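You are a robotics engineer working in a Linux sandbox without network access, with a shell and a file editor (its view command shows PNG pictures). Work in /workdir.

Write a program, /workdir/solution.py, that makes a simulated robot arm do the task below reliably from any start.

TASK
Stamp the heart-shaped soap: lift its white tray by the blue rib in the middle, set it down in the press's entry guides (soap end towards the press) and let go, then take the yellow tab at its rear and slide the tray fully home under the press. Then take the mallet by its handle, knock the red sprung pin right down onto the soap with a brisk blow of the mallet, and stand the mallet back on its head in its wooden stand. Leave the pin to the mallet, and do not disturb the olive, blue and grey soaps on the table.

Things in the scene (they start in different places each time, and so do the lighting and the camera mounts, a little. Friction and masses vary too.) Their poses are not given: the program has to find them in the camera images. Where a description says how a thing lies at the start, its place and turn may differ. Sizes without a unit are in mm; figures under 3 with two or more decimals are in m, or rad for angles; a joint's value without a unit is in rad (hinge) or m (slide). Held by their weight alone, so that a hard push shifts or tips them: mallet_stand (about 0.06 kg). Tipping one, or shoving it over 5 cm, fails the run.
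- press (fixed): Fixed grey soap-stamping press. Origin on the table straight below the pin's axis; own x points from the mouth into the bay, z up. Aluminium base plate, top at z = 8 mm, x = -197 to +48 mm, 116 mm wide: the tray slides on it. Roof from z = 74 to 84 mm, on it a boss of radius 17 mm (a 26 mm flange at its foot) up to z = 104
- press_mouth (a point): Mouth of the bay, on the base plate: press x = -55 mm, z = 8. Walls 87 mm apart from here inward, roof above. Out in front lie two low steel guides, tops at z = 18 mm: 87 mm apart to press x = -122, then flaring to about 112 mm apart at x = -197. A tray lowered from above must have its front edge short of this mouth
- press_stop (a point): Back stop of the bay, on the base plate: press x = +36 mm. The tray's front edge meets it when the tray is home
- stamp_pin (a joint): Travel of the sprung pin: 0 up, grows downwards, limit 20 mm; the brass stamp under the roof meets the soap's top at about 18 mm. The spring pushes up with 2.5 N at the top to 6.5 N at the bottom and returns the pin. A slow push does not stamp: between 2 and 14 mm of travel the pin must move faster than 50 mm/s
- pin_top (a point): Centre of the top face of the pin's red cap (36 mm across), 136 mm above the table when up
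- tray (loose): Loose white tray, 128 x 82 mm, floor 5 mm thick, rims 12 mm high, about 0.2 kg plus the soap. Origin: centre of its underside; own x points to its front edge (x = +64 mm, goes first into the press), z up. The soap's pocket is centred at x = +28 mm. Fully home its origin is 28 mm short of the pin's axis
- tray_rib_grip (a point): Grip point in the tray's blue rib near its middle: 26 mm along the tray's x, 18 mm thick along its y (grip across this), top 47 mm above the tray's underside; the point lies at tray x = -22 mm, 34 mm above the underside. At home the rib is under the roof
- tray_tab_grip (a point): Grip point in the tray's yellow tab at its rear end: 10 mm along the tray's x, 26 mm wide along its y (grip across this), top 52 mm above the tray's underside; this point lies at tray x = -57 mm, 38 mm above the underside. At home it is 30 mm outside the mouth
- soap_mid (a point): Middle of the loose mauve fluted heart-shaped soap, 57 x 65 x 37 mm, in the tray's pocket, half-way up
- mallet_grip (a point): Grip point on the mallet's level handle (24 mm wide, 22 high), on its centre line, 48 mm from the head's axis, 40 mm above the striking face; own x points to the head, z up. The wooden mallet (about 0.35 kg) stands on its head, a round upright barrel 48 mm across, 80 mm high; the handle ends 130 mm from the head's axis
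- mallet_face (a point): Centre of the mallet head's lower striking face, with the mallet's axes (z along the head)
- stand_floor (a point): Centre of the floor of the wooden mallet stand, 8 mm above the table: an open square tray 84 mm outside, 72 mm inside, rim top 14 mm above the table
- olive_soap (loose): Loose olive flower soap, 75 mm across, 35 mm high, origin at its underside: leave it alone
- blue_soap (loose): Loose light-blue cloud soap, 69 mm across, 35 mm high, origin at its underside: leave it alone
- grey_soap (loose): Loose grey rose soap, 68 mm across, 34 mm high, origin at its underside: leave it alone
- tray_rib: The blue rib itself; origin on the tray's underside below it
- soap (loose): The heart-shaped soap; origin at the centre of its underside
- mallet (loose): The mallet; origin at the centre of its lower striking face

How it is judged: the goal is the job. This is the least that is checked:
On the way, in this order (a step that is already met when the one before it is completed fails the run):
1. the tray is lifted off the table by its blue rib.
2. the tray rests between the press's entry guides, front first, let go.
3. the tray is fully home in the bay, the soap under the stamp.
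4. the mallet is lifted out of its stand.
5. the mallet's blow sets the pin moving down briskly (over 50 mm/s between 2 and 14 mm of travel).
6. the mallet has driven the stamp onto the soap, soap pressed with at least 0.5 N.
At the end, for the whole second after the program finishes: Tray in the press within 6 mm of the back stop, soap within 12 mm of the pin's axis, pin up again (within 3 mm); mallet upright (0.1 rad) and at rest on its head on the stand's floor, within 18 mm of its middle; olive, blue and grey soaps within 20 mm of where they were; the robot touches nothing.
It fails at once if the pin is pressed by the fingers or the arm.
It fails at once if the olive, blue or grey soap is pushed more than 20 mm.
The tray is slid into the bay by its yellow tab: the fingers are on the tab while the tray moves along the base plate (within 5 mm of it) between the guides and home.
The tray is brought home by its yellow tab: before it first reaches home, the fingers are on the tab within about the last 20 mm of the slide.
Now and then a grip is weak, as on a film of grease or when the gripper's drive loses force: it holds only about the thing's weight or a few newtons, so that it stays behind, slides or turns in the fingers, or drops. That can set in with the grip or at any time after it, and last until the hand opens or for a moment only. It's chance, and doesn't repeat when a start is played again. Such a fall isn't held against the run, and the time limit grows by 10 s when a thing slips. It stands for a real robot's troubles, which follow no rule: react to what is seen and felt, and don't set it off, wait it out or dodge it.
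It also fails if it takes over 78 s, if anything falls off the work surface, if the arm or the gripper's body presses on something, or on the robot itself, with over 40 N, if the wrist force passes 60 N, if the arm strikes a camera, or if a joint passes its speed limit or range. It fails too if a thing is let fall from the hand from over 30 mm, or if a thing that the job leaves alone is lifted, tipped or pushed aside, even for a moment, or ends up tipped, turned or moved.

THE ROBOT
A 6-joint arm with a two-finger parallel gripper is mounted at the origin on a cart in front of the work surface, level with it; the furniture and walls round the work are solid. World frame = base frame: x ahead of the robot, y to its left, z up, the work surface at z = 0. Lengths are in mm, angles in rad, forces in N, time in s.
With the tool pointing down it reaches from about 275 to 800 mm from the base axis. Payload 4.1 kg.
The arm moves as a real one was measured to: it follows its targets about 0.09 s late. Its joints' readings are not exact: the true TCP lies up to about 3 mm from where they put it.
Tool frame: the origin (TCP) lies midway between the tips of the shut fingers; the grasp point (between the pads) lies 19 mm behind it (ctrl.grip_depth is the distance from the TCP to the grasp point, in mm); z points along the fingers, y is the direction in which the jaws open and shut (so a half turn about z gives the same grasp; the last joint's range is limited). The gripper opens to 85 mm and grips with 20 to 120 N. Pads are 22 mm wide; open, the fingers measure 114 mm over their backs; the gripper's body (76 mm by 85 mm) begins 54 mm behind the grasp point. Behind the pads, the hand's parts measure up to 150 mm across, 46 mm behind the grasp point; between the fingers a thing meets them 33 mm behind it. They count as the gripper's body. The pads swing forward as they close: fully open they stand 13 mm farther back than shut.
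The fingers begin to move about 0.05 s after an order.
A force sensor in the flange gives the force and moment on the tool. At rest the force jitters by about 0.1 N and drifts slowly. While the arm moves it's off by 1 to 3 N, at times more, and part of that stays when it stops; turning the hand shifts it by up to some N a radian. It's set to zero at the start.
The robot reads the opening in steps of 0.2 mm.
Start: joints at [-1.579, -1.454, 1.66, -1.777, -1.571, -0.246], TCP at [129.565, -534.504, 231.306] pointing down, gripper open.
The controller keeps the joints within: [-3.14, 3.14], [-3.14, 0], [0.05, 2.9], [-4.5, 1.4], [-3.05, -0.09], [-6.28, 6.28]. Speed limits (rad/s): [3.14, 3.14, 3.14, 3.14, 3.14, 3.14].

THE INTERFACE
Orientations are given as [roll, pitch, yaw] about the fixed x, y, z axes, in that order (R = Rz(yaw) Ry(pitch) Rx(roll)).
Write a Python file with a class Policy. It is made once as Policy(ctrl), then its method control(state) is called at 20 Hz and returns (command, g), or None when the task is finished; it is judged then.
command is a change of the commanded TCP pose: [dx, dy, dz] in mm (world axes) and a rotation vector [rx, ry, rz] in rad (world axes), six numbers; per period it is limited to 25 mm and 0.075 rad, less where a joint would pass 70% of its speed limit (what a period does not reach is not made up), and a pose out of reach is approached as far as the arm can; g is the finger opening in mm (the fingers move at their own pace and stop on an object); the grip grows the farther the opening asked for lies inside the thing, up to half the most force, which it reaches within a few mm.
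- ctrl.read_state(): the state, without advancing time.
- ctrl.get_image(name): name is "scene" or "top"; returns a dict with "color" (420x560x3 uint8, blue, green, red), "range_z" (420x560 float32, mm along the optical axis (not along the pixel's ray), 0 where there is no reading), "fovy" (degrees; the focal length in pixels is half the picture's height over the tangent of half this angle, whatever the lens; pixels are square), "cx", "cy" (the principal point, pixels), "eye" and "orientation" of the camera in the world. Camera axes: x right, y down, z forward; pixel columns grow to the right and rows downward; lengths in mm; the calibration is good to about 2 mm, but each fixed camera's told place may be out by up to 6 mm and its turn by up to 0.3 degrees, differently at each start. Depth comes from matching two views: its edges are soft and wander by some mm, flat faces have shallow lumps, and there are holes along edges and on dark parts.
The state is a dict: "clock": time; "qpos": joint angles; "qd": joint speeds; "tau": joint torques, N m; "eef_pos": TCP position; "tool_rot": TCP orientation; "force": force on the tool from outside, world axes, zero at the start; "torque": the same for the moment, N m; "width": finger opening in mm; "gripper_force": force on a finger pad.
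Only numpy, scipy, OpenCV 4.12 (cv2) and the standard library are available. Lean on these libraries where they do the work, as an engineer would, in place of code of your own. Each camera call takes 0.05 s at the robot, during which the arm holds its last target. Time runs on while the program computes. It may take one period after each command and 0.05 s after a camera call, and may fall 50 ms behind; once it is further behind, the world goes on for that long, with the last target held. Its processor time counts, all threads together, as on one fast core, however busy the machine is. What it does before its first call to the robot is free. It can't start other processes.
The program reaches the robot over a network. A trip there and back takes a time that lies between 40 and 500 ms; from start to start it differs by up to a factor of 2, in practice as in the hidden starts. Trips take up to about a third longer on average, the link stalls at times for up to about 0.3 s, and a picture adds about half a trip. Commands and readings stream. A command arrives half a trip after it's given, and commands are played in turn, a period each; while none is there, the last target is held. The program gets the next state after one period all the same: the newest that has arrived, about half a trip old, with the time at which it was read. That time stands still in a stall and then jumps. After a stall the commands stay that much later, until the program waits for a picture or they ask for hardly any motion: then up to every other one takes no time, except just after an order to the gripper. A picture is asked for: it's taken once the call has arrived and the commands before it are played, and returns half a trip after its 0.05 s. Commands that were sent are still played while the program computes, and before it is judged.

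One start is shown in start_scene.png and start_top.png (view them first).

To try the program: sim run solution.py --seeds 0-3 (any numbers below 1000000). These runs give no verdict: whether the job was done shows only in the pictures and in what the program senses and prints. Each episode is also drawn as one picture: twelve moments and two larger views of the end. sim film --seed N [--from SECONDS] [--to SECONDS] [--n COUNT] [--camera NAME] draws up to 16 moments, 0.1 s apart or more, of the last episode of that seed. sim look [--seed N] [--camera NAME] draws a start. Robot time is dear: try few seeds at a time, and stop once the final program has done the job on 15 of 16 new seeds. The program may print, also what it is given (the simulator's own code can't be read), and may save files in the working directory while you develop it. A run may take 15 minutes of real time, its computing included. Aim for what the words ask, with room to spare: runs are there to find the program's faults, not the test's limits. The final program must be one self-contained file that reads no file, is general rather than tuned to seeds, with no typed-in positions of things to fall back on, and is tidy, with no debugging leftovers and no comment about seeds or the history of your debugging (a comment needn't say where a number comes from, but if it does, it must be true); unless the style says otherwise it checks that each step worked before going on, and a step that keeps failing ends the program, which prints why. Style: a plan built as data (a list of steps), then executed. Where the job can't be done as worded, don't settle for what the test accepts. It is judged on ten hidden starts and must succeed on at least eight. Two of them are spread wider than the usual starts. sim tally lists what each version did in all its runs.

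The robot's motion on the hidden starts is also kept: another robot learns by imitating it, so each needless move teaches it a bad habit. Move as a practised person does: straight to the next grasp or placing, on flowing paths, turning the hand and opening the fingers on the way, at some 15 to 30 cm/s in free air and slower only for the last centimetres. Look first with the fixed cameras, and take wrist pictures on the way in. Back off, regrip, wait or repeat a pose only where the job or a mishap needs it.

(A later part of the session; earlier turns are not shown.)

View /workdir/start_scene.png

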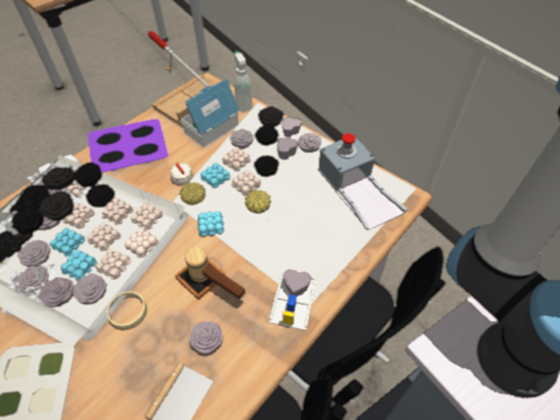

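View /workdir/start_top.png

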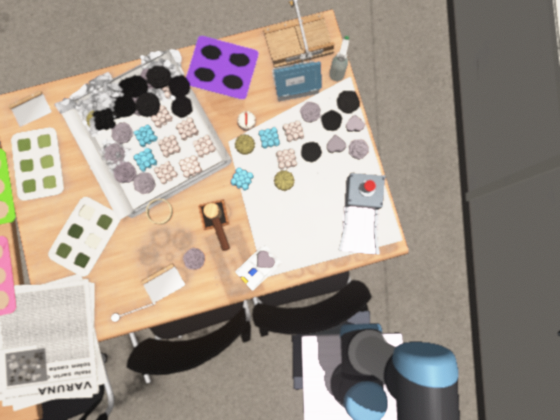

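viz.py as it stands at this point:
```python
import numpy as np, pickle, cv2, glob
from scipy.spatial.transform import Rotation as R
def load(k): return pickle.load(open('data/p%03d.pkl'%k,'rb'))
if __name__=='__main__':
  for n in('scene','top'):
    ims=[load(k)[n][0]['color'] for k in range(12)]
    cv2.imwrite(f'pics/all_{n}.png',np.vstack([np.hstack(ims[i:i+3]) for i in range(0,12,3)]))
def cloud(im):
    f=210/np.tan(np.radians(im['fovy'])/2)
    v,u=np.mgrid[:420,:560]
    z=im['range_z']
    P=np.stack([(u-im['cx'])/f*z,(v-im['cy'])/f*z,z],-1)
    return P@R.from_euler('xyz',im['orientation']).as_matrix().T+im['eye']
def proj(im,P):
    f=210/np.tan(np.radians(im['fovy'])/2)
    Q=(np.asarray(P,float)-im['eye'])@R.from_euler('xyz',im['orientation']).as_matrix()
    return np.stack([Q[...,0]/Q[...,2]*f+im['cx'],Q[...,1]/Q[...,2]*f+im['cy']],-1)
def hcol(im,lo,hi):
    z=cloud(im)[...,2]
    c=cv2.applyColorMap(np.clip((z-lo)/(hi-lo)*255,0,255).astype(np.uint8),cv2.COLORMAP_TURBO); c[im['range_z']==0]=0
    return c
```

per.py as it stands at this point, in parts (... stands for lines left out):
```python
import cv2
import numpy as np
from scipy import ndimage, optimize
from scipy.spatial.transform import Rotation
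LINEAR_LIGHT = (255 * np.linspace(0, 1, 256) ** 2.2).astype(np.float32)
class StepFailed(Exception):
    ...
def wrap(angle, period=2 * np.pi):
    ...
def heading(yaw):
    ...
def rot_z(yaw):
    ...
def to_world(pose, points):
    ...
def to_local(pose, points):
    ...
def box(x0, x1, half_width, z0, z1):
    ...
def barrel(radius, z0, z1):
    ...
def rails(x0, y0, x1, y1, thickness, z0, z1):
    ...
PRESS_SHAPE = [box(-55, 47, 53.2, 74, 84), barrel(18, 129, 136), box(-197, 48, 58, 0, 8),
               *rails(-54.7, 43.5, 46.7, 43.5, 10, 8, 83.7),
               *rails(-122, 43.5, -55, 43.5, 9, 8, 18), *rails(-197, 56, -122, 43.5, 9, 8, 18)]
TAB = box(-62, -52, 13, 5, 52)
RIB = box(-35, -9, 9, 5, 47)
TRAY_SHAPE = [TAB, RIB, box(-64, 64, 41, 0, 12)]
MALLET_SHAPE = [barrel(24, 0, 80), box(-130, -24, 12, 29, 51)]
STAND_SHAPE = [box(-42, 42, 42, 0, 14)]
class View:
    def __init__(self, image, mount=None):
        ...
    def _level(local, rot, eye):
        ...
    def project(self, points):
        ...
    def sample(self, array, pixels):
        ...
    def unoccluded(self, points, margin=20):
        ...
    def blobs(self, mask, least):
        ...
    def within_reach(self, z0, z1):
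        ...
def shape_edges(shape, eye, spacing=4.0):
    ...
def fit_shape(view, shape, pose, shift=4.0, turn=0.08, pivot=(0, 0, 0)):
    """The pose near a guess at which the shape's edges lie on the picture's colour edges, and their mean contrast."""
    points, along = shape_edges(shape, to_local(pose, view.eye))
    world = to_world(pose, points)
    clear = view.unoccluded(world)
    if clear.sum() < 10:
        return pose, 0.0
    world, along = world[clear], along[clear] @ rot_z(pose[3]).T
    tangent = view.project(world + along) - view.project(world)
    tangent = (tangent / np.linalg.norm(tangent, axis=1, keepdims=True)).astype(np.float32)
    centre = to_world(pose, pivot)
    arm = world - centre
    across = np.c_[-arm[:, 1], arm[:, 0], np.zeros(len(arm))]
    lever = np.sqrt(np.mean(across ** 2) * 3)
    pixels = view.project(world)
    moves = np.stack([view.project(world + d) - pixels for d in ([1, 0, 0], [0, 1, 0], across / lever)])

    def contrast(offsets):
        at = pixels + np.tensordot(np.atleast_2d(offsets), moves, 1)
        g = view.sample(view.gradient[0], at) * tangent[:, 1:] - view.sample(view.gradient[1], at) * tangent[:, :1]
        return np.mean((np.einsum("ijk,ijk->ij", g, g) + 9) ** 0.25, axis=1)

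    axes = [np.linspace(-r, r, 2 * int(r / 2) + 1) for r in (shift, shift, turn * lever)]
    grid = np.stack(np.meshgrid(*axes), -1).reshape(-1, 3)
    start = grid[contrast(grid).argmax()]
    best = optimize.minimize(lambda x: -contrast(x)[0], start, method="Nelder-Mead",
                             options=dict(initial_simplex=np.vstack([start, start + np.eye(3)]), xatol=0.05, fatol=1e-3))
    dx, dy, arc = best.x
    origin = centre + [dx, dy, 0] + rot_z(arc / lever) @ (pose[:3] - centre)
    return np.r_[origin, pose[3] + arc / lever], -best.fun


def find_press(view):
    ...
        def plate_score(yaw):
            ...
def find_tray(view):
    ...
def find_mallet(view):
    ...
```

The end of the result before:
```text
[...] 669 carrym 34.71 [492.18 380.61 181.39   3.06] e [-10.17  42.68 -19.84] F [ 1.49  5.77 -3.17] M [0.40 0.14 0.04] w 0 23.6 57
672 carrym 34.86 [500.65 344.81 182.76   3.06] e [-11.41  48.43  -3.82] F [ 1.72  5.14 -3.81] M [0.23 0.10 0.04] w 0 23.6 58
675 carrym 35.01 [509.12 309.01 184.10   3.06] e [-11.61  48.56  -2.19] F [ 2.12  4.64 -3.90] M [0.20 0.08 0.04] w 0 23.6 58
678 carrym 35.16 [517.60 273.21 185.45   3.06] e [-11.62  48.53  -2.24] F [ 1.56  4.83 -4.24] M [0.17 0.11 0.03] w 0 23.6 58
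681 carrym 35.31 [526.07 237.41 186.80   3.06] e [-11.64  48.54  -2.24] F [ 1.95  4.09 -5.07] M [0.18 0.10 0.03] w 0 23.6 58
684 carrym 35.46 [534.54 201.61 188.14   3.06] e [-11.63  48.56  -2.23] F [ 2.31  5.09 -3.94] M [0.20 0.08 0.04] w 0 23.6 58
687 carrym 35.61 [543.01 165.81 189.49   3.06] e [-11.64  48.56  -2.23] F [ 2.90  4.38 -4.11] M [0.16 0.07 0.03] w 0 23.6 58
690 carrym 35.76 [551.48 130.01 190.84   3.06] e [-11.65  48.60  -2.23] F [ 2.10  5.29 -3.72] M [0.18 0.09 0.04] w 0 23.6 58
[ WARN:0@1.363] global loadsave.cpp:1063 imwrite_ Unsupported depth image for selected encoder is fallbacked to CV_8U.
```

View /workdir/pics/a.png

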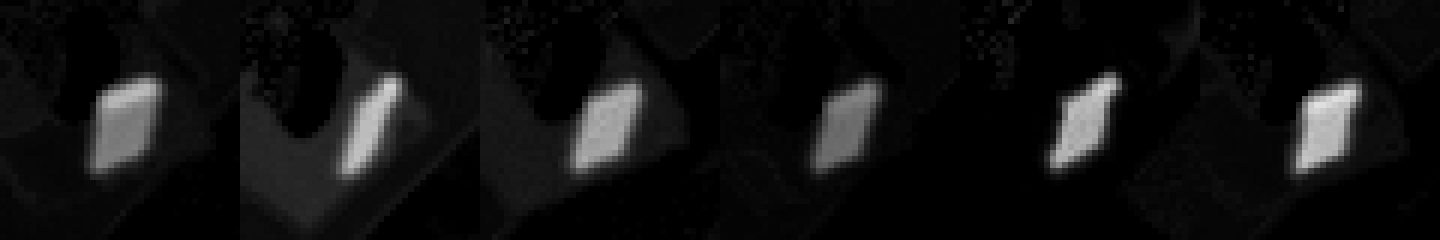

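```bash
cd /workdir; cat > solution.py <<'E'
"""Stamp the heart-shaped soap: load the tray into the press, strike the pin, put the mallet back.

A pose is [x, y, z, yaw, pitch, roll] in mm and rad. The hand's pose is that of its TCP, with pitch
and roll zero when it points straight down. The job is the list PLAN at the end of the file.
"""
from collections import deque, namedtuple
from functools import cached_property
from itertools import product

import cv2
import numpy as np
from scipy import optimize
from scipy.spatial.transform import Rotation


class StepFailed(Exception):
    """A step did not work; it can be tried again from where the hand is."""


class LostTrack(StepFailed):
    """A thing is not where it was thought to be: let go and look again."""


# ---------------------------------------------------------------- geometry

def pose_of(x=0.0, y=0.0, z=0.0, yaw=0.0, pitch=0.0, roll=0.0):
    return np.array([x, y, z, yaw, pitch, roll], float)


def rotation(pose):
    return Rotation.from_euler("ZYX", pose[..., 3:]).as_matrix()


def to_world(pose, points):
    return np.asarray(points, float) @ rotation(pose).T + pose[:3]


def to_local(pose, points):
    return (np.asarray(points, float) - pose[:3]) @ rotation(pose)


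def shifted(pose, x=0.0, y=0.0, z=0.0):
    """The pose moved along its own axes."""
    return np.r_[to_world(pose, [x, y, z]), pose[3:]]


def raised(pose, height):
    return pose + pose_of(z=height)


def pitched(pose, angle, pivot):
    """The pose tipped nose down about one of its own points."""
    tipped = pose + pose_of(pitch=angle)
    return tipped + np.r_[to_world(pose, pivot) - to_world(tipped, pivot), 0, 0, 0]


def wrap(angle, period=2 * np.pi):
    return (angle + period / 2) % period - period / 2


class Prism:
    """A convex anticlockwise outline, upright from z0 to z1."""

    def __init__(self, outline, z0, z1):
        self.outline, self.z0, self.z1 = np.array(outline, float), z0, z1
        self.sides = np.roll(self.outline, -1, axis=0) - self.outline
        outward = self.sides[:, ::-1] * [1, -1] / np.linalg.norm(self.sides, axis=1, keepdims=True)
        self.normals = np.vstack([np.c_[outward, np.zeros(len(outward))], [0, 0, 1], [0, 0, -1]])
        self.offsets = np.r_[np.sum(outward * self.outline, axis=1), z1, -z0]
        self.corners = np.array([[*corner, z] for corner in self.outline for z in (z0, z1)])

    def distance(self, points):
        """How far points lie outside the prism; negative inside."""
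        return np.max(points @ self.normals.T - self.offsets, axis=-1)

    def blocks(self, points, eye):
        """Whether the prism is in the way from each point to the eye."""
        rate = (eye - points) @ self.normals.T
        reach = (self.offsets - 0.2 - points @ self.normals.T) / np.where(rate == 0, 1e-9, rate)
        return np.where(rate < 0, reach, 0).max(axis=1) < np.where(rate >= 0, reach, np.inf).min(axis=1)

    def edges_facing(self, eye):
        facing = self.normals[:-2] @ eye > self.offsets[:-2]
        for k, (a, side) in enumerate(zip(self.outline, self.sides)):
            yield np.r_[a, self.z1], np.r_[a + side, self.z1]
            if facing[k]:
                yield np.r_[a, self.z0], np.r_[a + side, self.z0]
            if facing[k] != facing[k - 1]:
                yield np.r_[a, self.z0], np.r_[a, self.z1]

    def faces(self, spacing):
        """Each face as points spread over it and its normal."""
        for a, side, normal in zip(self.outline, self.sides, self.normals):
            length = np.linalg.norm(side)
            yield [[*(a + s * side / length), z] for s in spread(0, length, spacing)
                   for z in spread(self.z0, self.z1, spacing)], normal
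        low, high = self.outline.min(axis=0), self.outline.max(axis=0)
        grid = list(product(spread(low[0], high[0], spacing), spread(low[1], high[1], spacing)))
        for z, normal in zip((self.z1, self.z0), self.normals[-2:]):
            yield [[x, y, z] for x, y in grid if self.distance(np.array([x, y, z])) < 0.01], normal


def spread(low, high, spacing):
    count = max(1, round((high - low) / spacing))
    return low + (np.arange(count) + 0.5) * (high - low) / count


def box(x0, x1, half_width, z0, z1):
    return Prism([[x0, -half_width], [x1, -half_width], [x1, half_width], [x0, half_width]], z0, z1)


def barrel(radius, z0, z1):
    angles = np.linspace(0, 2 * np.pi, 16, endpoint=False)
    return Prism(radius * np.c_[np.cos(angles), np.sin(angles)], z0, z1)


def rails(x0, y0, x1, y1, thickness, z0, z1):
    """A wall with its inner face from (x0, y0) to (x1, y1), and its mirror image."""
    outline = np.array([[x0, y0], [x1, y1], [x1, y1 + thickness], [x0, y0 + thickness]])
    return Prism(outline, z0, z1), Prism((outline * [1, -1])[::-1], z0, z1)


class Shape:
    """A solid made of prisms, with points and normals spread over its surface."""

    def __init__(self, *prisms, spacing=7.0):
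        self.prisms = prisms
        samples = np.array([[*point, *normal] for prism in prisms
                            for points, normal in prism.faces(spacing) for point in points])
        outside = self.distance(samples[:, :3] + 0.5 * samples[:, 3:]) > 0
        self.points, self.normals = samples[outside, :3], samples[outside, 3:]

    def distance(self, points):
        return np.min([prism.distance(points) for prism in self.prisms], axis=0)

    def visible_edges(self, eye):
        """Points on the edges seen from an eye given in the shape's frame, and the edges' directions."""
        points, directions = [], []
        for a, b in (edge for prism in self.prisms for edge in prism.edges_facing(eye)):
            length = np.linalg.norm(b - a)
            along = spread(0, length, 4.0)
            points.append(a + np.outer(along, (b - a) / length))
            directions.append(np.tile((b - a) / length, (len(along), 1)))
        points, directions = np.vstack(points), np.vstack(directions)
        seen = ~np.any([prism.blocks(points, eye) for prism in self.prisms], axis=0)
        return points[seen], directions[seen]


# ---------------------------------------------------------------- the things, each in its own frame

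PLATE_TOP, GUIDE_TOP, PIN_TOP, STAND_FLOOR = 8.0, 18.0, 136.0, 8.0
TRAY_ENTRY_X, TRAY_HOME_X = -140.0, -28.0    # the tray's origin along the press's x
STROKE = 19.4                                # the stamp meets the soap at about 18 mm

# The walls end just inside the roof, so that the two make one outline.
PRESS = Shape(box(-55, 47, 53.2, 74, 84), barrel(18, 129, PIN_TOP), box(-197, 48, 58, 0, PLATE_TOP),
              *rails(-54.7, 43.5, 46.7, 43.5, 10, PLATE_TOP, 83.7),
              *rails(-122, 43.5, -55, 43.5, 9, PLATE_TOP, GUIDE_TOP),
              *rails(-197, 56, -122, 43.5, 9, PLATE_TOP, GUIDE_TOP))
TAB, RIB = box(-62, -52, 13, 8, 52), box(-35, -9, 9, 8, 47)    # as far as they show above the rims
HEART = Prism([[2, 0], [30, -29], [46, -31], [55, -18], [55, 18], [46, 31], [30, 29]], 5, 42)
TRAY_OUTLINE = Shape(TAB, RIB, box(-64, 64, 41, 0, 12))
TRAY = Shape(TAB, RIB, HEART, box(-64, 64, 41, 0, 6))
SOAP = Shape(HEART)
MALLET = Shape(barrel(24, 0, 80), box(-130, -22, 12, 29, 51), spacing=6.0)
HAND = Shape(box(-14, 14, 40, 0, 35), box(-20, 20, 62, 35, 62), box(-40, 40, 75, 62, 150), spacing=30.0)

# Where a thing is held: the grasp point in its frame, its width there, and the opening on the way in.
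Grip = namedtuple("Grip", "point width opening")
RIB_GRIP = Grip((-22, 0, 36), 18.0, 46.0)
TAB_GRIP = Grip((-57, 0, 38), 26.0, 46.0)
HANDLE_GRIP = Grip((-48, 0, 43), 24.0, 46.0)
TRAY_TOE, MALLET_TOE = (64, 0, 0), (24, 0, 0)    # the edge that lands first when the thing droops


# ---------------------------------------------------------------- seeing

LINEAR_LIGHT = (255 * np.linspace(0, 1, 256) ** 2.2).astype(np.float32)


class Camera:
    """A fixed camera whose told pose is corrected so that the table comes out level at z = 0."""

    def __init__(self, image):
        self.focal = image["color"].shape[0] / 2 / np.tan(np.radians(image["fovy"]) / 2)
        self.centre = np.array([image["cx"], image["cy"]])
        v, u = np.indices(image["range_z"].shape)
        self.rays = np.dstack([(np.dstack([u, v]) - self.centre) / self.focal, np.ones(u.shape)]).astype(np.float32)
        told, eye = Rotation.from_euler("xyz", image["orientation"]), np.array(image["eye"], float)
        points = told.apply((self.rays[::3, ::3] * image["range_z"][::3, ::3, None]).reshape(-1, 3)) + eye
        points = points[(np.abs(points[:, 2]) < 16) & (np.hypot(points[:, 0], points[:, 1]) < 1100)]
        design = np.c_[points[:, :2], np.ones(len(points))]
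        counts, heights = np.histogram(points[:, 2], 32)
        plane = np.array([0, 0, heights[counts.argmax()] + 0.5])
        for band in (6, 5, 4, 4, 4):
            near = np.abs(points[:, 2] - design @ plane) < band
            plane = np.linalg.lstsq(design[near], points[near, 2], rcond=None)[0]
        self.rot = (Rotation.from_rotvec([-plane[1], plane[0], 0]) * told).as_matrix()
        self.eye = eye - [0, 0, plane @ [eye[0], eye[1], 1]]

    def project(self, points):
        """Pixels and ranges of world points."""
        local = (points - self.eye) @ self.rot
        return local[..., :2] / local[..., 2:] * self.focal + self.centre, local[..., 2]


def sample(array, pixels):
    pixels = pixels.astype(np.float32).reshape(-1, pixels.shape[-2], 2)
    return cv2.remap(array, pixels, None, cv2.INTER_LINEAR, borderMode=cv2.BORDER_REPLICATE)


class View:
    """One picture from a camera."""

    def __init__(self, camera, image):
        self.camera, self.image = camera, image
        self.depth = np.where(image["range_z"] > 0, image["range_z"], np.nan).astype(np.float32)
        self.blue, self.green, self.red = cv2.split(image["color"].astype(np.float32))

    @property
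    def points(self):
        return cv2.transform(self.camera.rays * self.depth[..., None], np.c_[self.camera.rot, self.camera.eye])

    @cached_property
    def gradient(self):
        light = cv2.LUT(self.image["color"], LINEAR_LIGHT)
        return cv2.Scharr(light, -1, 1, 0, scale=1 / 32), cv2.Scharr(light, -1, 0, 1, scale=1 / 32)

    @cached_property
    def yellowness(self):
        return (2 * self.green - self.red - self.blue) / (self.green + 5)

    def beyond(self, points):
        """How far behind each point the picture's surface lies; negative where the point is hidden."""
        pixels, ranges = self.camera.project(points)
        return sample(self.depth, pixels).reshape(ranges.shape) - ranges

    def blobs(self, mask, z0, z1, least):
        """The points of the largest patches of a mask within the arm's reach and a band of heights."""
        points = self.points
        x, y, z = cv2.split(points)
        radius = cv2.magnitude(x, y)
        mask = mask & (z > z0) & (z < z1) & (radius > 220) & (radius < 860)
        _, labels, stats, _ = cv2.connectedComponentsWithStats(mask.astype(np.uint8))
        areas = stats[1:, cv2.CC_STAT_AREA]
        return [points[labels == k + 1] for k in np.argsort(-areas)[:8] if areas[k] >= least]


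def climb(score, start, steps):
    """The nearby argument at which a score, which takes a batch of arguments, is highest."""
    simplex = np.vstack([np.zeros(len(steps)), np.eye(len(steps))])
    found = optimize.minimize(lambda x: -score((start + x @ steps)[None])[0], simplex[0], method="Nelder-Mead",
                              options=dict(initial_simplex=simplex, xatol=0.05, fatol=1e-3))
    return start + found.x @ steps, -found.fun


def fit_edges(view, shape, pose, shift, turn):
    """Slide and turn a level shape until its edges lie on the picture's colour edges."""
    points, directions = shape.visible_edges(to_local(pose, view.camera.eye))
    points, directions = to_world(pose, points), directions @ rotation(pose).T
    clear = ~(view.beyond(points) < -20)
    if clear.sum() < 10:
        return pose
    points, directions = points[clear], directions[clear]
    pixels = view.camera.project(points)[0]
    tangents = view.camera.project(points + directions)[0] - pixels
    tangents = (tangents / np.linalg.norm(tangents, axis=1, keepdims=True)).astype(np.float32)
    swing = np.cross([0, 0, 1], points - pose[:3])
    lever = np.linalg.norm(swing, axis=1).mean()
    flows = np.stack([view.camera.project(points + move)[0] - pixels for move in ([1, 0, 0], [0, 1, 0], swing / lever)])

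    def contrast(offsets):
        at = pixels + np.tensordot(offsets, flows, 1)
        across = sample(view.gradient[0], at) * tangents[:, 1:] - sample(view.gradient[1], at) * tangents[:, :1]
        return np.mean((np.einsum("ijk,ijk->ij", across, across) + 9) ** 0.25, axis=1)

    grid = np.array(list(product(*(np.linspace(-r, r, 2 * int(r / 2) + 1) for r in (shift, shift, turn * lever)))))
    (x, y, arc), _ = climb(contrast, grid[contrast(grid).argmax()], np.eye(3))
    return pose + pose_of(x, y, yaw=arc / lever)


def agreement(views, shape, poses):
    """For each pose, the share of the shape's facing surface that the depth confirms, less what it sees through."""
    turns = rotation(poses).transpose(0, 2, 1)
    points, normals = shape.points @ turns + poses[:, None, :3], shape.normals @ turns
    total = 0.0
    for view in views:
        sight = view.camera.eye - poses[:, :3]
        facing = np.maximum(0, np.einsum("ijk,ik->ij", normals, sight))
        gap = np.nan_to_num(view.beyond(points), nan=-50.0)
        merit = 1 / (1 + (gap / 4) ** 2) - 0.7 * np.clip((gap - 6) / 12, 0, 1)
        total = total + np.sum(facing * merit, axis=1) / facing.sum(axis=1)
    return total / len(views)


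def fit_depth(views, shape, guesses, free):
    """The pose that agrees best with the depth, starting from guesses; `free` lists the entries that may change."""
    guesses = np.array(guesses)
    steps = np.diag([3, 3, 3, 0.04, 0.04, 0.06])[list(free)]
    return climb(lambda poses: agreement(views, shape, poses), guesses[agreement(views, shape, guesses).argmax()], steps)


def centre_on_tab(view, tray):
    """The tray's pose slid so that the tab's silhouette lies on the yellow patch; None if that is not seen whole."""
    for _ in range(3):
        corners = to_world(tray, TAB.corners)
        hull = cv2.convexHull(view.camera.project(corners)[0].astype(np.float32))
        window = cv2.fillConvexPoly(np.zeros(view.depth.shape, np.uint8), np.round(hull).astype(np.int32), 1)
        window = cv2.dilate(window, np.ones((9, 9))) & (view.green > 25)
        level = np.percentile(view.yellowness[window > 0], 93) if window.any() else 0
        if level < 0.25:
            return None
        seen = cv2.moments(np.clip((view.yellowness / level - 0.3) / 0.4, 0, 1) * window)
        model = cv2.moments(hull)
        miss = [seen[k] / seen["m00"] - model[k] / model["m00"] for k in ("m10", "m01")]
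        pixels = view.camera.project(corners.mean(axis=0) + np.array([[0, 0, 0], [1, 0, 0], [0, 1, 0]]))[0]
        tray = tray + pose_of(*np.linalg.solve((pixels[1:] - pixels[0]).T, miss))
    return tray if 0.4 < seen["m00"] / model["m00"] < 1.2 else None


def find_press(view):
    """The red cap with a roof round it gives the place, the base plate the heading."""
    points = view.points[::2, ::2].reshape(-1, 3)
    for cap in view.blobs(view.red > 1.6 * np.maximum(view.blue, view.green) + 10, 115, 150, 20):
        axis = pose_of(*np.median(cap[:, :2], axis=0))
        radius = np.linalg.norm(points[:, :2] - axis[:2], axis=1)
        if np.mean(np.abs(points[(radius > 30) & (radius < 45), 2] - 84) < 8) < 0.4:
            continue
        low = points[(radius > 80) & (radius < 210) & (points[:, 2] < 25)]

        def plate_votes(pose):
            x, y, z = to_local(pose, low).T
            return np.sum(np.where(np.abs(z - 10) < 6, 1, -1)[(x > -197) & (x < -80) & (np.abs(y) < 58)])

        pose = max((axis + pose_of(yaw=yaw) for yaw in np.arange(-np.pi, np.pi, 0.04)), key=plate_votes)
        for shift, turn in ((4, 0.08), (2, 0.04), (2, 0.02)):
            pose = fit_edges(view, PRESS, pose, shift, turn)
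        return pose
    return None


def find_tabs(view):
    return view.blobs((view.yellowness > 0.2) & (view.green > 1.6 * view.blue) & (view.red > view.green), 20, 110, 5)


def find_tray(view):
    """A rough pose from a blue patch with a yellow one beside it."""
    ribs = view.blobs((view.blue > 1.35 * view.green + 5) & (view.green > 1.1 * view.red), 15, 110, 8)
    for rib, tab in product(ribs, find_tabs(view)):
        middle = np.median(rib[:, :2], axis=0)
        dx, dy = middle - np.median(tab[:, :2], axis=0)
        if 22 < np.hypot(dx, dy) < 48:
            return shifted(pose_of(*middle, np.percentile(rib[:, 2], 85) - RIB.z1, np.arctan2(dy, dx)), x=22)
    return None


def find_mallet(view):
    """A rough pose of the upright mallet, from the head's top and the handle beside it."""
    wooden = (view.red > 1.25 * view.blue) & (view.red > view.green) & (view.green > 0.9 * view.blue)
    wood = view.points[wooden]
    for top in view.blobs(wooden, 70, 105, 60):
        axis, face = np.median(top[:, :2], axis=0), np.percentile(top[:, 2], 70) - 80
        radius = np.linalg.norm(wood[:, :2] - axis, axis=1)
        handle = wood[(radius > 45) & (radius < 135) & (np.abs(wood[:, 2] - face - 48) < 12), :2]
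        if 14 < np.percentile(np.linalg.norm(top[:, :2] - axis, axis=1), 90) < 34 and len(handle) > 40:
            dx, dy = axis - np.median(handle, axis=0)
            return pose_of(*axis, face, np.arctan2(dy, dx))
    return None


def mean_pose(poses):
    first = poses[0]
    return first + np.mean([np.r_[pose[:3] - first[:3], wrap(pose[3:] - first[3:])] for pose in poses], axis=0)


# ---------------------------------------------------------------- moving

PERIOD = 0.05
FREE_SPEED, NEAR_SPEED, TOUCH_SPEED = 280.0, 110.0, 25.0
ACCELERATION = 900.0
POSE_SCALE = np.array([1, 1, 1, 205, 205, 205])    # a radian counts as this many mm of path
INNER_RADIUS = 370.0                               # passing moves keep this far from the base axis

Leg = namedtuple("Leg", "pose speed blend", defaults=(0.0,))


def timed_path(start, legs):
    """Poses a period apart along the legs, with rounded corners, from rest to rest."""
    corners, kept = [start * POSE_SCALE], []
    for leg in legs:
        if np.linalg.norm(leg.pose * POSE_SCALE - corners[-1]) > 0.01:
            corners.append(leg.pose * POSE_SCALE)
            kept.append(leg)
    if not kept:
        return []
    lengths = np.linalg.norm(np.diff(corners, axis=0), axis=1)
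    ways = np.diff(corners, axis=0) / lengths[:, None]
    room = 0.49 * lengths
    room[[0, -1]] = 0.9 * lengths[[0, -1]]
    trims = [0, *(min(leg.blend, *room[k:k + 2]) for k, leg in enumerate(kept[:-1])), 0]
    points, limits = [corners[0]], [0.0]
    for k, leg in enumerate(kept):
        arrive = corners[k + 1] - trims[k + 1] * ways[k]
        count = 2 + 2 * int(np.linalg.norm(arrive - points[-1]))
        points.extend(np.linspace(points[-1], arrive, count + 1)[1:])
        limits.extend([leg.speed] * count)
        if trims[k + 1] > 0:
            t = np.linspace(0, 1, 2 * int(trims[k + 1]) + 3)[1:, None]
            onward = corners[k + 1] + trims[k + 1] * ways[k + 1]
            points.extend((1 - t) ** 2 * arrive + 2 * t * (1 - t) * corners[k + 1] + t ** 2 * onward)
            limits.extend(leg.speed + t[:, 0] * (kept[k + 1].speed - leg.speed))
    points, limits = np.array(points), np.array(limits)
    steps = np.linalg.norm(np.diff(points, axis=0), axis=1)
    bends = np.linalg.norm(np.diff(np.diff(points, axis=0) / steps[:, None], axis=0), axis=1) / steps[1:]
    limits[1:-1] = np.minimum(limits[1:-1], np.sqrt(1.5 * ACCELERATION / (bends + 1e-9)))
    limits[-1] = 0
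    gain = 2 * ACCELERATION * np.r_[0, np.cumsum(steps)]
    speeding = np.minimum.accumulate(limits ** 2 - gain) + gain
    braking = np.minimum.accumulate((limits ** 2 + gain)[::-1])[::-1] - gain
    speeds = np.sqrt(np.maximum(0, np.minimum(speeding, braking)))
    times = np.r_[0, np.cumsum(2 * steps / (speeds[1:] + speeds[:-1]))]
    ticks = np.linspace(0, times[-1], int(np.ceil(times[-1] / PERIOD)) + 1)[1:]
    return np.column_stack([np.interp(ticks, times, column) for column in points.T]) / POSE_SCALE


def route(start, goal, body, obstacles, lift, land, clearance):
    """Legs that rise from the start, arch as low as they can over the obstacles and come down on the goal.

    `body` lists what moves as (shape, its pose in the hand's frame).
    """
    shares = np.linspace(0, 1, 25)
    line = start + np.outer(shares, goal - start)
    radius = np.linalg.norm(line[:, :2], axis=1)
    nearest = radius.argmin()
    swerves = radius[nearest] < min(INNER_RADIUS, radius[0], radius[-1]) - 20
    if swerves:
        bulge = np.interp(shares, [0, shares[nearest], 1], [0, INNER_RADIUS + 30 - radius[nearest], 0])
        line[:, :2] += np.outer(bulge, line[nearest, :2] / radius[nearest])
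    parts = np.array([[corners.min(axis=0), corners.max(axis=0)] for shape, held in body
                      for corners in (to_world(held, prism.corners) for prism in shape.prisms)])
    heights = np.zeros(len(line))
    for k, pose in enumerate(line):
        near = obstacles[np.abs(obstacles[:, :2] - pose[:2]).max(axis=1) < 130]
        near = to_local(pose_of(*pose[:2], yaw=pose[3]), near)[:, None]
        under = np.all((near[..., :2] > parts[:, 0, :2] - 10) & (near[..., :2] < parts[:, 1, :2] + 10), axis=2)
        heights[k] = np.max((near[..., 2] - parts[:, 0, 2])[under], initial=-parts[:, 0, 2].min()) + clearance
    heights[[0, -1]] = np.maximum(heights[[0, -1]], [start[2] + lift, goal[2] + land])
    profile = np.r_[np.c_[100 * shares, heights], [[0, -1e3], [100, -1e3]]].astype(np.float32)
    tops = sorted(k for k in cv2.convexHull(profile, returnPoints=False).ravel() if k < len(line))
    line[:, 2] = np.interp(shares, shares[tops], heights[tops])
    stops = sorted({*tops, nearest} if swerves else tops)
    return [Leg(line[k], FREE_SPEED, 1.6 * clearance if k in (0, len(line) - 1) else 200.0) for k in stops]


class Arm:
    """Keeps the commanded pose; each motion is a generator of one command a period."""

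    def __init__(self, state):
        self.state = state
        self.target = pose_of(*state["eef_pos"], state["tool_rot"][2])
        self.opening = state["width"]
        self.lags = deque([0.3], maxlen=40)

    @property
    def lag(self):
        """Seconds from a command to the reading that shows it."""
        return float(np.median(self.lags))

    def aim(self, pose, then_turn=0.0):
        """Of the two hand poses half a turn apart that give this grasp, the nearer that the last joint allows."""
        def cost(turn):
            bearing = np.arctan2(pose[1], pose[0]) - np.arctan2(self.target[1], self.target[0])
            joint = self.state["qpos"][5] + bearing - turn
            return abs(turn) + 10 * (max(abs(joint), abs(joint - then_turn)) > 5.2)

        nearest = wrap(pose[3] - self.target[3], np.pi)
        yaw = pose[3] - min((nearest, nearest - np.pi, nearest + np.pi), key=cost)
        if np.cos(yaw - self.target[3]) < 0:
            self.target[4] *= -1
        self.target[3] = yaw

    def send(self, pose):
        turn = Rotation.from_matrix(rotation(pose) @ rotation(self.target).T).as_rotvec()
        command = np.r_[pose[:3] - self.target[:3], turn]
        self.target = np.array(pose)
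        yield command, self.opening

    def wait(self, seconds, until=lambda: False):
        """Stand still until a condition is met; tells whether it was."""
        for _ in range(round(seconds / PERIOD)):
            if until():
                return True
            yield from self.send(self.target)
        return until()

    def move(self, legs, stop=lambda: False):
        """Follow the legs, or brake as soon as `stop` is true; tells whether it stopped."""
        step = np.zeros(6)
        for pose in timed_path(self.target, legs):
            if stop():
                if np.linalg.norm(step * POSE_SCALE) > NEAR_SPEED * PERIOD:
                    yield from self.send(self.target + step / 2)
                return True
            step = pose - self.target
            speed = np.linalg.norm(step[:3]) / PERIOD
            if speed > 200:
                self.lags.append(np.linalg.norm(pose[:3] - self.state["eef_pos"]) / speed)
            yield from self.send(pose)
        return False

    def arrived(self):
        return (np.linalg.norm(self.state["eef_pos"] - self.target[:3]) < 2.5
                and np.abs(self.state["qd"]).max() < 0.02)

    def feel(self, legs, direction, threshold, lost=lambda: False):
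        """Follow the legs until a force pushes back against a direction; gives the TCP's place then, or None."""
        rest, touches = self.state["force"], []

        def touched():
            if (rest - self.state["force"]) @ direction > threshold:
                touches.append(self.state["eef_pos"])
            return bool(touches) or lost()

        yield from self.move(legs, touched)
        yield from self.wait(self.lag + 0.8, lambda: touched() or self.arrived())
        onward = Leg(self.target + np.r_[3 * direction, 0, 0, 0], TOUCH_SPEED / 3)
        if not (yield from self.move([onward], touched)):
            yield from self.wait(self.lag + 0.1, touched)
        return touches[0] if touches else None


# ---------------------------------------------------------------- the job

DOWN = np.array([0.0, 0.0, -1.0])
OUT_OF_SIGHT = pose_of(330, -330, 250)    # a hand pose that leaves both cameras a clear view
TRAY_HOVER = GUIDE_TOP + 8                # heights of a thing's underside when it is looked at in the hand
STAND_HOVER = STAND_FLOOR + 35
BLOW = (5, 12, 18, 22)                    # mm a period; the pin's whole travel falls within the last one
MAX_FAILURES = 4


class Policy:
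    def __init__(self, ctrl):
        self.ctrl = ctrl
        self.arm = self.commands = None
        self.name = ""
        self.cameras = {}
        self.clutter = None                       # points on the things that stay where they are
        self.press = self.tray = self.mallet = self.stand = None
        self.held = self.in_hand = None           # the shape in the hand, and its pose in the hand's frame
        self.held_width = 0.0
        self.slipped = self.stamped = False
        self.stroke = STROKE

    def control(self, state):
        if self.arm is None:
            self.arm = Arm(state)
            self.commands = self.execute(PLAN)
        self.arm.state = state
        return next(self.commands, None)

    def execute(self, plan):
        names = [step.name for step in plan]
        failures = dict.fromkeys(names, 0)
        index = 0
        while index < len(plan):
            step = plan[index]
            self.name = step.name
            try:
                if step.needed(self):
                    yield from step.action(self)
                index += 1
            except StepFailed as failure:
                failures[step.name] += 1
                if failures[step.name] >= MAX_FAILURES:
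                    print(f"Giving up: '{step.name}' keeps failing: {failure}.")
                    return
                print(f"'{step.name}' failed: {failure}.")
                index = 0 if isinstance(failure, LostTrack) else names.index(step.retry_from or step.name)
        print("The soap is stamped and the mallet is back in its stand.")

    # ---- what is known

    def tray_in_guides(self):
        x, y, z = to_local(self.press, self.tray[:3])
        return (self.held is not TRAY and -175 < x < 0 and abs(y) < 7 and abs(z - PLATE_TOP) < 4
                and abs(wrap(self.tray[3] - self.press[3])) < 0.12)

    def tray_home(self):
        return self.tray_in_guides() and to_local(self.press, self.tray[:3])[0] > TRAY_HOME_X - 1

    def mallet_in_stand(self):
        return (self.held is not MALLET and np.linalg.norm(self.mallet[:2] - self.stand[:2]) < 13
                and abs(self.mallet[2] - STAND_FLOOR) < 4 and np.abs(self.mallet[4:]).max() < 0.07)

    def obstacles(self):
        things = ((PRESS, self.press), (TRAY, self.tray), (MALLET, self.mallet))
        points = np.vstack([self.clutter, *(to_world(pose, shape.points) for shape, pose in things if shape is not self.held)])
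        return points[points[:, 2] > 12]

    def hand_at(self, thing, grip):
        return shifted(shifted(thing, *grip.point), z=-self.ctrl.grip_depth)

    def hand_for(self, pose):
        """The hand's pose that brings the held thing to a pose, by the shortest turn."""
        hand = pose - pose_of(pitch=self.in_hand[4])
        hand[3] = self.arm.target[3] + wrap(pose[3] - self.arm.target[3])
        return shifted(hand, *-self.in_hand[:3])

    def held_pose(self):
        return shifted(self.arm.target, *self.in_hand[:3]) + pose_of(pitch=self.in_hand[4])

    def dropped(self):
        return self.held is not None and self.arm.state["width"] < self.held_width - 4

    def check_held(self):
        if self.dropped():
            raise LostTrack("it slipped out of the fingers")

    # ---- looking

    def view(self, name):
        image = self.ctrl.get_image(name)
        if name not in self.cameras:
            self.cameras[name] = Camera(image)
        return View(self.cameras[name], image)

    def survey(self):
        """Find the press, the tray and the mallet, and move both cameras to the mean of what they tell."""
        views = scene, top = self.view("scene"), self.view("top")
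        press = find_press(scene)
        trays, mallets = [find_tray(view) for view in views], [find_mallet(view) for view in views]
        for name, poses in (("press", [press]), ("tray", trays), ("mallet", mallets)):
            if all(pose is None for pose in poses):
                raise StepFailed(f"the {name} is not to be seen")
        for k, view in enumerate(views):
            tray = trays[k] if trays[k] is not None else trays[1 - k]
            tray = fit_edges(view, TRAY_OUTLINE, pose_of(*tray[:2], 0, tray[3]), 8, 0.2)
            trays[k] = fit_edges(view, TRAY_OUTLINE, tray, 2, 0.04)
            mallet = mallets[k] if mallets[k] is not None else mallets[1 - k]
            mallets[k] = fit_depth([view], MALLET, [pose_of(*mallet[:2], STAND_FLOOR, mallet[3])], (0, 1, 3))[0]
        half_gap = (trays[1] - trays[0] + mallets[1] - mallets[0])[:3] / 4
        scene.camera.eye += half_gap
        top.camera.eye -= half_gap
        self.press, self.tray, self.mallet = press + pose_of(*half_gap), mean_pose(trays), mean_pose(mallets)
        self.stand = self.mallet.copy()
        points = cv2.medianBlur(np.nan_to_num(top.points), 3)[::2, ::2].reshape(-1, 3)
        radius = np.hypot(points[:, 0], points[:, 1])
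        points = points[(points[:, 2] > 12) & (points[:, 2] < 200) & (radius > 230) & (radius < 900)]
        for shape, pose in ((PRESS, self.press), (TRAY, self.tray), (MALLET, self.mallet)):
            points = points[shape.distance(to_local(pose, points)) > 12]
        self.clutter = points

    def look_in_hand(self):
        """Picture the held thing; if it has slid or turned in the fingers, take its new place there as true."""
        view = self.view("scene")
        self.check_held()
        expected = self.held_pose()
        pivot = to_local(expected, shifted(self.arm.target, z=self.ctrl.grip_depth)[:3])
        seen, merit = fit_depth([view], self.held, [expected], (0, 1, 2, 4))
        print("in hand", to_local(expected, seen[:3]).round(1), (seen - expected)[4].round(3), round(merit, 2))
        if merit > 0.3 and abs(seen[2] - expected[2]) < 3 and abs(seen[4] - expected[4]) < 0.05 \
                and np.linalg.norm(seen[:2] - expected[:2]) < 10:
            return view
        guesses = [pitched(shifted(raised(expected, -sink), x=slide), tilt, pivot)
                   for tilt, slide, sink in product(np.arange(-0.45, 0.95, 0.08), (-8, 0, 8), (0, 7, 14))]
        seen, merit = fit_depth([view], self.held, guesses, (0, 1, 2, 4))
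        print("in hand2", to_local(expected, seen[:3]).round(1), (seen - expected)[4].round(3), round(merit, 2))
        if merit > 0.2:
            self.in_hand = pose_of(*to_local(self.arm.target, seen[:3]) * [1, 0, 1], pitch=seen[4] - self.arm.target[4])
            self.slipped = True
        return view

    # ---- motions shared by the steps

    def travel(self, goal, lift, land, clearance=25.0):
        """Arch over to a hand pose, watching for a bump and for the loss of what is held."""
        arm = self.arm
        body = [(HAND, pose_of())] + ([(self.held, self.in_hand)] if self.held else [])
        legs = route(arm.target, goal, body, self.obstacles(), lift, land, clearance)
        legs += [Leg(raised(goal, min(15.0, (legs[-1].pose[2] - goal[2]) / 4)), FREE_SPEED), Leg(goal, NEAR_SPEED)]
        rest = arm.state["force"]
        stopped = yield from arm.move(legs, lambda: self.dropped() or np.linalg.norm(arm.state["force"] - rest) > 25 + 25 * (not self.held))
        self.check_held()
        if stopped:
            yield from arm.move([Leg(raised(arm.target, 25), NEAR_SPEED)])
            raise StepFailed("it bumped into something")

    def take(self, shape, thing, grip, then_turn=0.0):
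        """Reach for a thing and grip it firmly."""
        arm = self.arm
        hand = self.hand_at(thing, grip)
        arm.aim(hand, then_turn)
        arm.opening = grip.opening
        yield from self.travel(hand, lift=0, land=50)
        arm.opening = 0.0
        if not (yield from arm.wait(arm.lag + 1.0, lambda: arm.state["gripper_force"] > 45)):
            raise LostTrack("the fingers do not grip firmly")
        if abs(arm.state["width"] - grip.width) > 4:
            raise LostTrack("the fingers did not close on it")
        self.held, self.held_width, self.slipped = shape, arm.state["width"], False
        self.in_hand = pose_of(*to_local(hand, thing[:3]))

    def release(self):
        arm = self.arm
        self.held = None
        arm.opening = max(arm.opening, RIB_GRIP.opening)
        if not (yield from arm.wait(arm.lag + 1.0, lambda: arm.state["width"] > 33)):
            raise StepFailed("the fingers do not open")

    def lower(self, place, toe):
        """Lower the held thing to a level place with an eased grip, which gives before the force gets high.

        A thing that droops lands on its toe and is rolled down about it. Gives the height above the
        place at which it was felt to touch, or None.
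        """
        arm = self.arm
        tilt = self.held_pose()[4]
        landing = self.hand_for(pitched(place, max(tilt, 0.0), toe))
        height = arm.target[2] - landing[2]
        arm.opening = self.held_width + 0.8
        legs = [Leg(raised(landing, min(height, max(height - 3, 14.0))), NEAR_SPEED, 3.0),
                Leg(raised(landing, 5), 2 * TOUCH_SPEED)]
        if tilt > 0.05:
            yield from arm.move(legs + [Leg(self.hand_for(raised(pitched(place, angle, toe), 2)), 2 * TOUCH_SPEED, 5.0)
                                        for angle in np.linspace(tilt, 0, 5)])
            legs = []
        final = self.hand_for(place)
        touch = yield from arm.feel(legs + [Leg(raised(final, -0.4), TOUCH_SPEED)], DOWN, 5.5, self.dropped)
        self.check_held()
        return None if touch is None else touch[2] - final[2]

    # ---- the steps

    def look(self):
        if self.press is None:
            self.survey()
            return
        yield from self.release()
        raise StepFailed("no second look yet")

    def grip_rib(self):
        yield from self.take(TRAY, self.tray, RIB_GRIP, wrap(self.press[3] - self.tray[3]))

    def carry_tray(self):
        hover = shifted(self.press, x=TRAY_ENTRY_X, z=TRAY_HOVER)
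        yield from self.travel(self.hand_for(hover), lift=35, land=25)

    def line_up_tray(self):
        """Measure the held tray against the press in one picture, which cancels the camera's own error."""
        view = self.look_in_hand()
        self.tray = self.held_pose()
        if self.slipped:
            return
        seen = centre_on_tab(view, self.tray)
        if seen is not None:
            error = (seen - self.tray)[:3]
            print("hover", to_local(self.press, seen[:3]).round(2))
            self.press = self.press - pose_of(*error)
            view.camera.eye -= error
        yield from ()

    def set_tray_down(self):
        arm = self.arm
        place = shifted(self.press, x=TRAY_ENTRY_X, z=PLATE_TOP)
        early = yield from self.lower(place, TRAY_TOE)
        print("early", early)
        if early is None or early > 4:
            raise StepFailed("it did not come down on the base plate")
        self.tray = place
        yield from self.release()

    def grip_tab(self):
        """Pinch the tab lightly, so that it slips in the pads rather than the force rising at the back stop."""
        arm = self.arm
        hand = self.hand_at(self.tray, TAB_GRIP)
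        arm.aim(hand)
        if np.linalg.norm((hand - arm.target) * POSE_SCALE) < 45:
            yield from arm.move([Leg(hand, FREE_SPEED)])
        else:
            yield from self.travel(hand, lift=0, land=50)
        for squeeze in (0.45, 0.8, 1.2):
            arm.opening = TAB_GRIP.width - squeeze
            if (yield from arm.wait(arm.lag + 0.6, lambda: arm.state["gripper_force"] > 6)):
                return
        raise LostTrack("the fingers do not hold the tab")

    def slide_tray(self):
        arm = self.arm
        home = shifted(self.press, x=TRAY_HOME_X, z=PLATE_TOP)
        hand = self.hand_at(home, TAB_GRIP)
        hand[3] = arm.target[3] + wrap(hand[3] - arm.target[3])
        forward = rotation(home)[:, 0]
        legs = [Leg(shifted(hand, x=-6), min(130.0, 30 / arm.lag)), Leg(shifted(hand, x=1.5), TOUCH_SPEED)]
        touch = yield from arm.feel(legs, forward, 7.0, lambda: arm.state["gripper_force"] < 1)
        if touch is None:
            raise LostTrack("the back stop was not felt")
        print("stop", (touch - hand[:3]) @ forward)
        if (touch - hand[:3]) @ forward < -4:
            raise LostTrack("the tray stuck short of home")
        self.tray = home
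        yield from self.release()

    def grip_mallet(self):
        yield from self.take(MALLET, self.mallet, HANDLE_GRIP)

    def over_pin(self):
        return self.hand_for(pose_of(*self.press[:2], PIN_TOP - self.stroke + sum(BLOW), self.arm.target[3]))

    def carry_mallet(self):
        yield from self.travel(self.over_pin(), lift=35, land=0, clearance=35)

    def strike(self):
        arm = self.arm
        self.look_in_hand()
        if self.slipped:
            return
        top = self.over_pin()
        yield from arm.move([Leg(top, NEAR_SPEED)])
        yield from arm.wait(PERIOD)
        rest, states = arm.state["force"][2], []

        def record():
            states.append(arm.state)
            return False

        for drop in BLOW:
            yield from arm.send(raised(arm.target, -drop))
        bottom = arm.target[2]
        yield from arm.wait(0.2, record)
        yield from arm.move([Leg(top, FREE_SPEED)], record)
        yield from arm.wait(arm.lag + 0.8, lambda: record() or (
            min(s["eef_pos"][2] for s in states) < top[2] - 15 < arm.state["eef_pos"][2]))
        self.check_held()
        forces = [s["force"][2] - rest for s in states if s["eef_pos"][2] < bottom + 3]
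        print("blow", np.round(forces, 1))
        if max(forces, default=0.0) < 9.5:
            self.stroke += 1.2 if len(forces) > 1 else 0.0
            raise StepFailed("the stamp was not felt to meet the soap")
        self.stamped = True

    def carry_mallet_back(self):
        droop = max(self.held_pose()[4], 0.0)
        hover = pitched(pose_of(*self.stand[:2], STAND_HOVER, self.arm.target[3]), droop, MALLET_TOE)
        yield from self.travel(self.hand_for(hover), lift=0, land=15, clearance=30)

    def stand_mallet(self):
        self.look_in_hand()
        place = pose_of(*self.stand[:2], STAND_FLOOR, self.arm.target[3])
        early = yield from self.lower(place, MALLET_TOE)
        print("early", early)
        self.mallet = place
        yield from self.release()

    def withdraw(self):
        arm = self.arm
        yield from arm.move([Leg(raised(arm.target, 85), FREE_SPEED)])
        seen, merit = fit_depth([self.view("scene")], MALLET, [self.mallet], (0, 1, 2, 4, 5))
        print("final", (seen - self.mallet).round(2), round(merit, 2))
        if not self.stamped:
            raise LostTrack("the mallet had slipped in the fingers and must be gripped afresh")


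Step = namedtuple("Step", "name action needed retry_from", defaults=(lambda job: True, None))


def tray_outside(job):
    return not job.tray_in_guides()


def tray_short(job):
    return not job.tray_home()


def unstamped(job):
    return not job.stamped


def mallet_wanted(job):
    return not (job.stamped and job.mallet_in_stand())


PLAN = [
    Step("look", Policy.look),
    Step("grip the rib", Policy.grip_rib, tray_outside),
    Step("carry the tray to the guides", Policy.carry_tray, tray_outside),
    Step("line the tray up", Policy.line_up_tray, tray_outside),
    Step("set the tray down", Policy.set_tray_down, tray_outside),
    Step("grip the tab", Policy.grip_tab, tray_short),
    Step("slide the tray home", Policy.slide_tray, tray_short),
    Step("grip the mallet", Policy.grip_mallet, mallet_wanted),
    Step("carry the mallet to the pin", Policy.carry_mallet, unstamped),
    Step("strike the pin", Policy.strike, unstamped),
    Step("carry the mallet back", Policy.carry_mallet_back, mallet_wanted),
    Step("stand the mallet", Policy.stand_mallet, mallet_wanted),
    Step("withdraw", Policy.withdraw),
]
E
cat > off.py <<'E'
import time,numpy as np, solution as S
from viz import load
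np.set_printoptions(precision=1,suppress=True,linewidth=220)
class C:
    grip_depth=18.7
    def __init__(s,d): s.d=d
    def get_image(s,n): return s.d[n][0]
for k in range(14):
    d=load(k); p=S.Policy(C(d)); t=time.process_time(); p.survey(); t=time.process_time()-t
    vs=[p.view(n) for n in('scene','top')]
    ms=[S.fit_depth([v],S.MALLET,[p.mallet],(0,1,3)) for v in vs]; tr=S.fit_depth(vs,S.TRAY,[p.tray],range(6))
    D=np.array([1,1,1,57.3,57.3,57.3])
    print(k,'%.2f'%t,(p.press*D)[:4],(p.tray*D)[:4],(p.mallet*D)[:4],((ms[0][0]-ms[1][0])*D)[[0,1,3]],'%.2f %.2f'%(ms[0][1],ms[1][1]),(tr[0]-p.tray)*D,'%.2f'%tr[1],len(p.clutter))
E
OMP_NUM_THREADS=1 python3 off.py
```

```text
0 0.77 [640.   53.5   0.   10.5] [ 412.6  303.7    0.  -153.5] [541.9 207.4   8.    0.4] [ 0.1 -2.6  1.9] 0.49 0.33 [ 1.8  0.3  0.3  0.8 -0.4 -0.1] 0.52 2080
1 0.50 [621.1  14.5   0.  -11.2] [483.3 457.4   0.  -52. ] [525.6 221.8   8.  -31.9] [-2.1 -1.5  1.5] 0.44 0.27 [-1.5 -0.6 -0.3  0.4  0.   0.2] 0.50 2070
2 0.47 [596.6  46.3   0.   -6.2] [580.3 328.9   0.  -47. ] [432.7 242.9   8.  -29.4] [-2.9  2.3  1.3] 0.50 0.30 [-0.8 -1.9 -0.8 -0.3 -1.5 -3.5] 0.49 1933
3 0.41 [614.1 -11.8   0.   -9.2] [501.9 478.1   0.  -70.6] [510.8 290.1   8.  -10.2] [-0.1 -1.1  1. ] 0.50 0.30 [ 0.4  0.7 -1.9  0.9  0.5 -1.2] 0.51 2080
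4 0.42 [551.2 113.7   0.   -4.6] [377.2 292.1   0.  -24.2] [566.5 371.4   8.  -24. ] [0.1 0.8 0.7] 0.48 0.31 [-0.5  0.9 -1.5  0.9 -0.5  0.7] 0.51 1945
5 0.56 [635.  -18.2   0.   -6.1] [ 431.1  266.2    0.  -151.7] [526.9 428.8   8.   -9.8] [-2.9  0.6  1.4] 0.47 0.33 [ 2.6  0.3 -0.4 -0.6  0.7 -0.5] 0.49 2134
6 0.36 [625.4 -25.8   0.   -2.6] [452.2 321.7   0.  -19.6] [395.8 473.5   8.   38.8] [1.8 0.  1.8] 0.55 0.19 [ 0.8  1.  -1.6  1.3 -0.2  0.9] 0.50 1832
7 0.42 [592.5 -47.6   0.   -6.3] [441.9 367.    0.  148.6] [386.8 247.6   8.  -18.9] [-0.3 -2.5 -0.1] 0.51 0.40 [ 1.  -2.6 -0.6 -0.1  0.4  1.3] 0.50 2239
8 0.41 [571.3  51.6   0.    6.2] [430.  242.6   0.   58.6] [553.9 363.4   8.  -38.2] [-4.2  1.6  0.6] 0.49 0.34 [ 2.  -2.5 -0.3  1.9  0.1 -0.4] 0.48 1955
9 0.42 [617.5 -10.9   0.    6.6] [399.9 351.6   0.   90.2] [613.5 317.6   8.  -18.8] [-1.6 -2.   4. ] 0.41 0.25 [ 1.5  0.5 -0.6 -0.2  0.  -0.5] 0.50 2016
10 0.39 [609.5 -11.1   0.    3.4] [545.  307.8   0.   -1.7] [412.2 455.1   8.   -0. ] [0.3 0.2 2.6] 0.53 0.36 [ 1.6 -0.2 -0.1 -0.1  0.4 -0. ] 0.49 2159
11 0.34 [625.1 -30.8   0.  -11.3] [ 422.   191.3    0.  -164.7] [620.4 349.1   8.  -12.4] [-4.8 -2.8  3.4] 0.46 0.24 [ 3.9  1.4 -0.6 -1.9 -0.6 -1.2] 0.48 2196
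12 0.43 [599.7 -51.1   0.   -5.9] [551.4 378.8   0.   91. ] [477.4 211.8   8.   -4. ] [ 2.3 -1.5 -0.8] 0.50 0.26 [-2.2  0.2 -0.6  1.  -0.4  2.2] 0.49 2065
13 0.45 [605.2 -31.3   0.   10.6] [379.6 215.4   0.  119.7] [565.9 426.3   8.    5.4] [ 0.  -1.   2.3] 0.52 0.27 [-0.4 -3.8 -1.1  0.5  0.5  1.8] 0.48 2007
```

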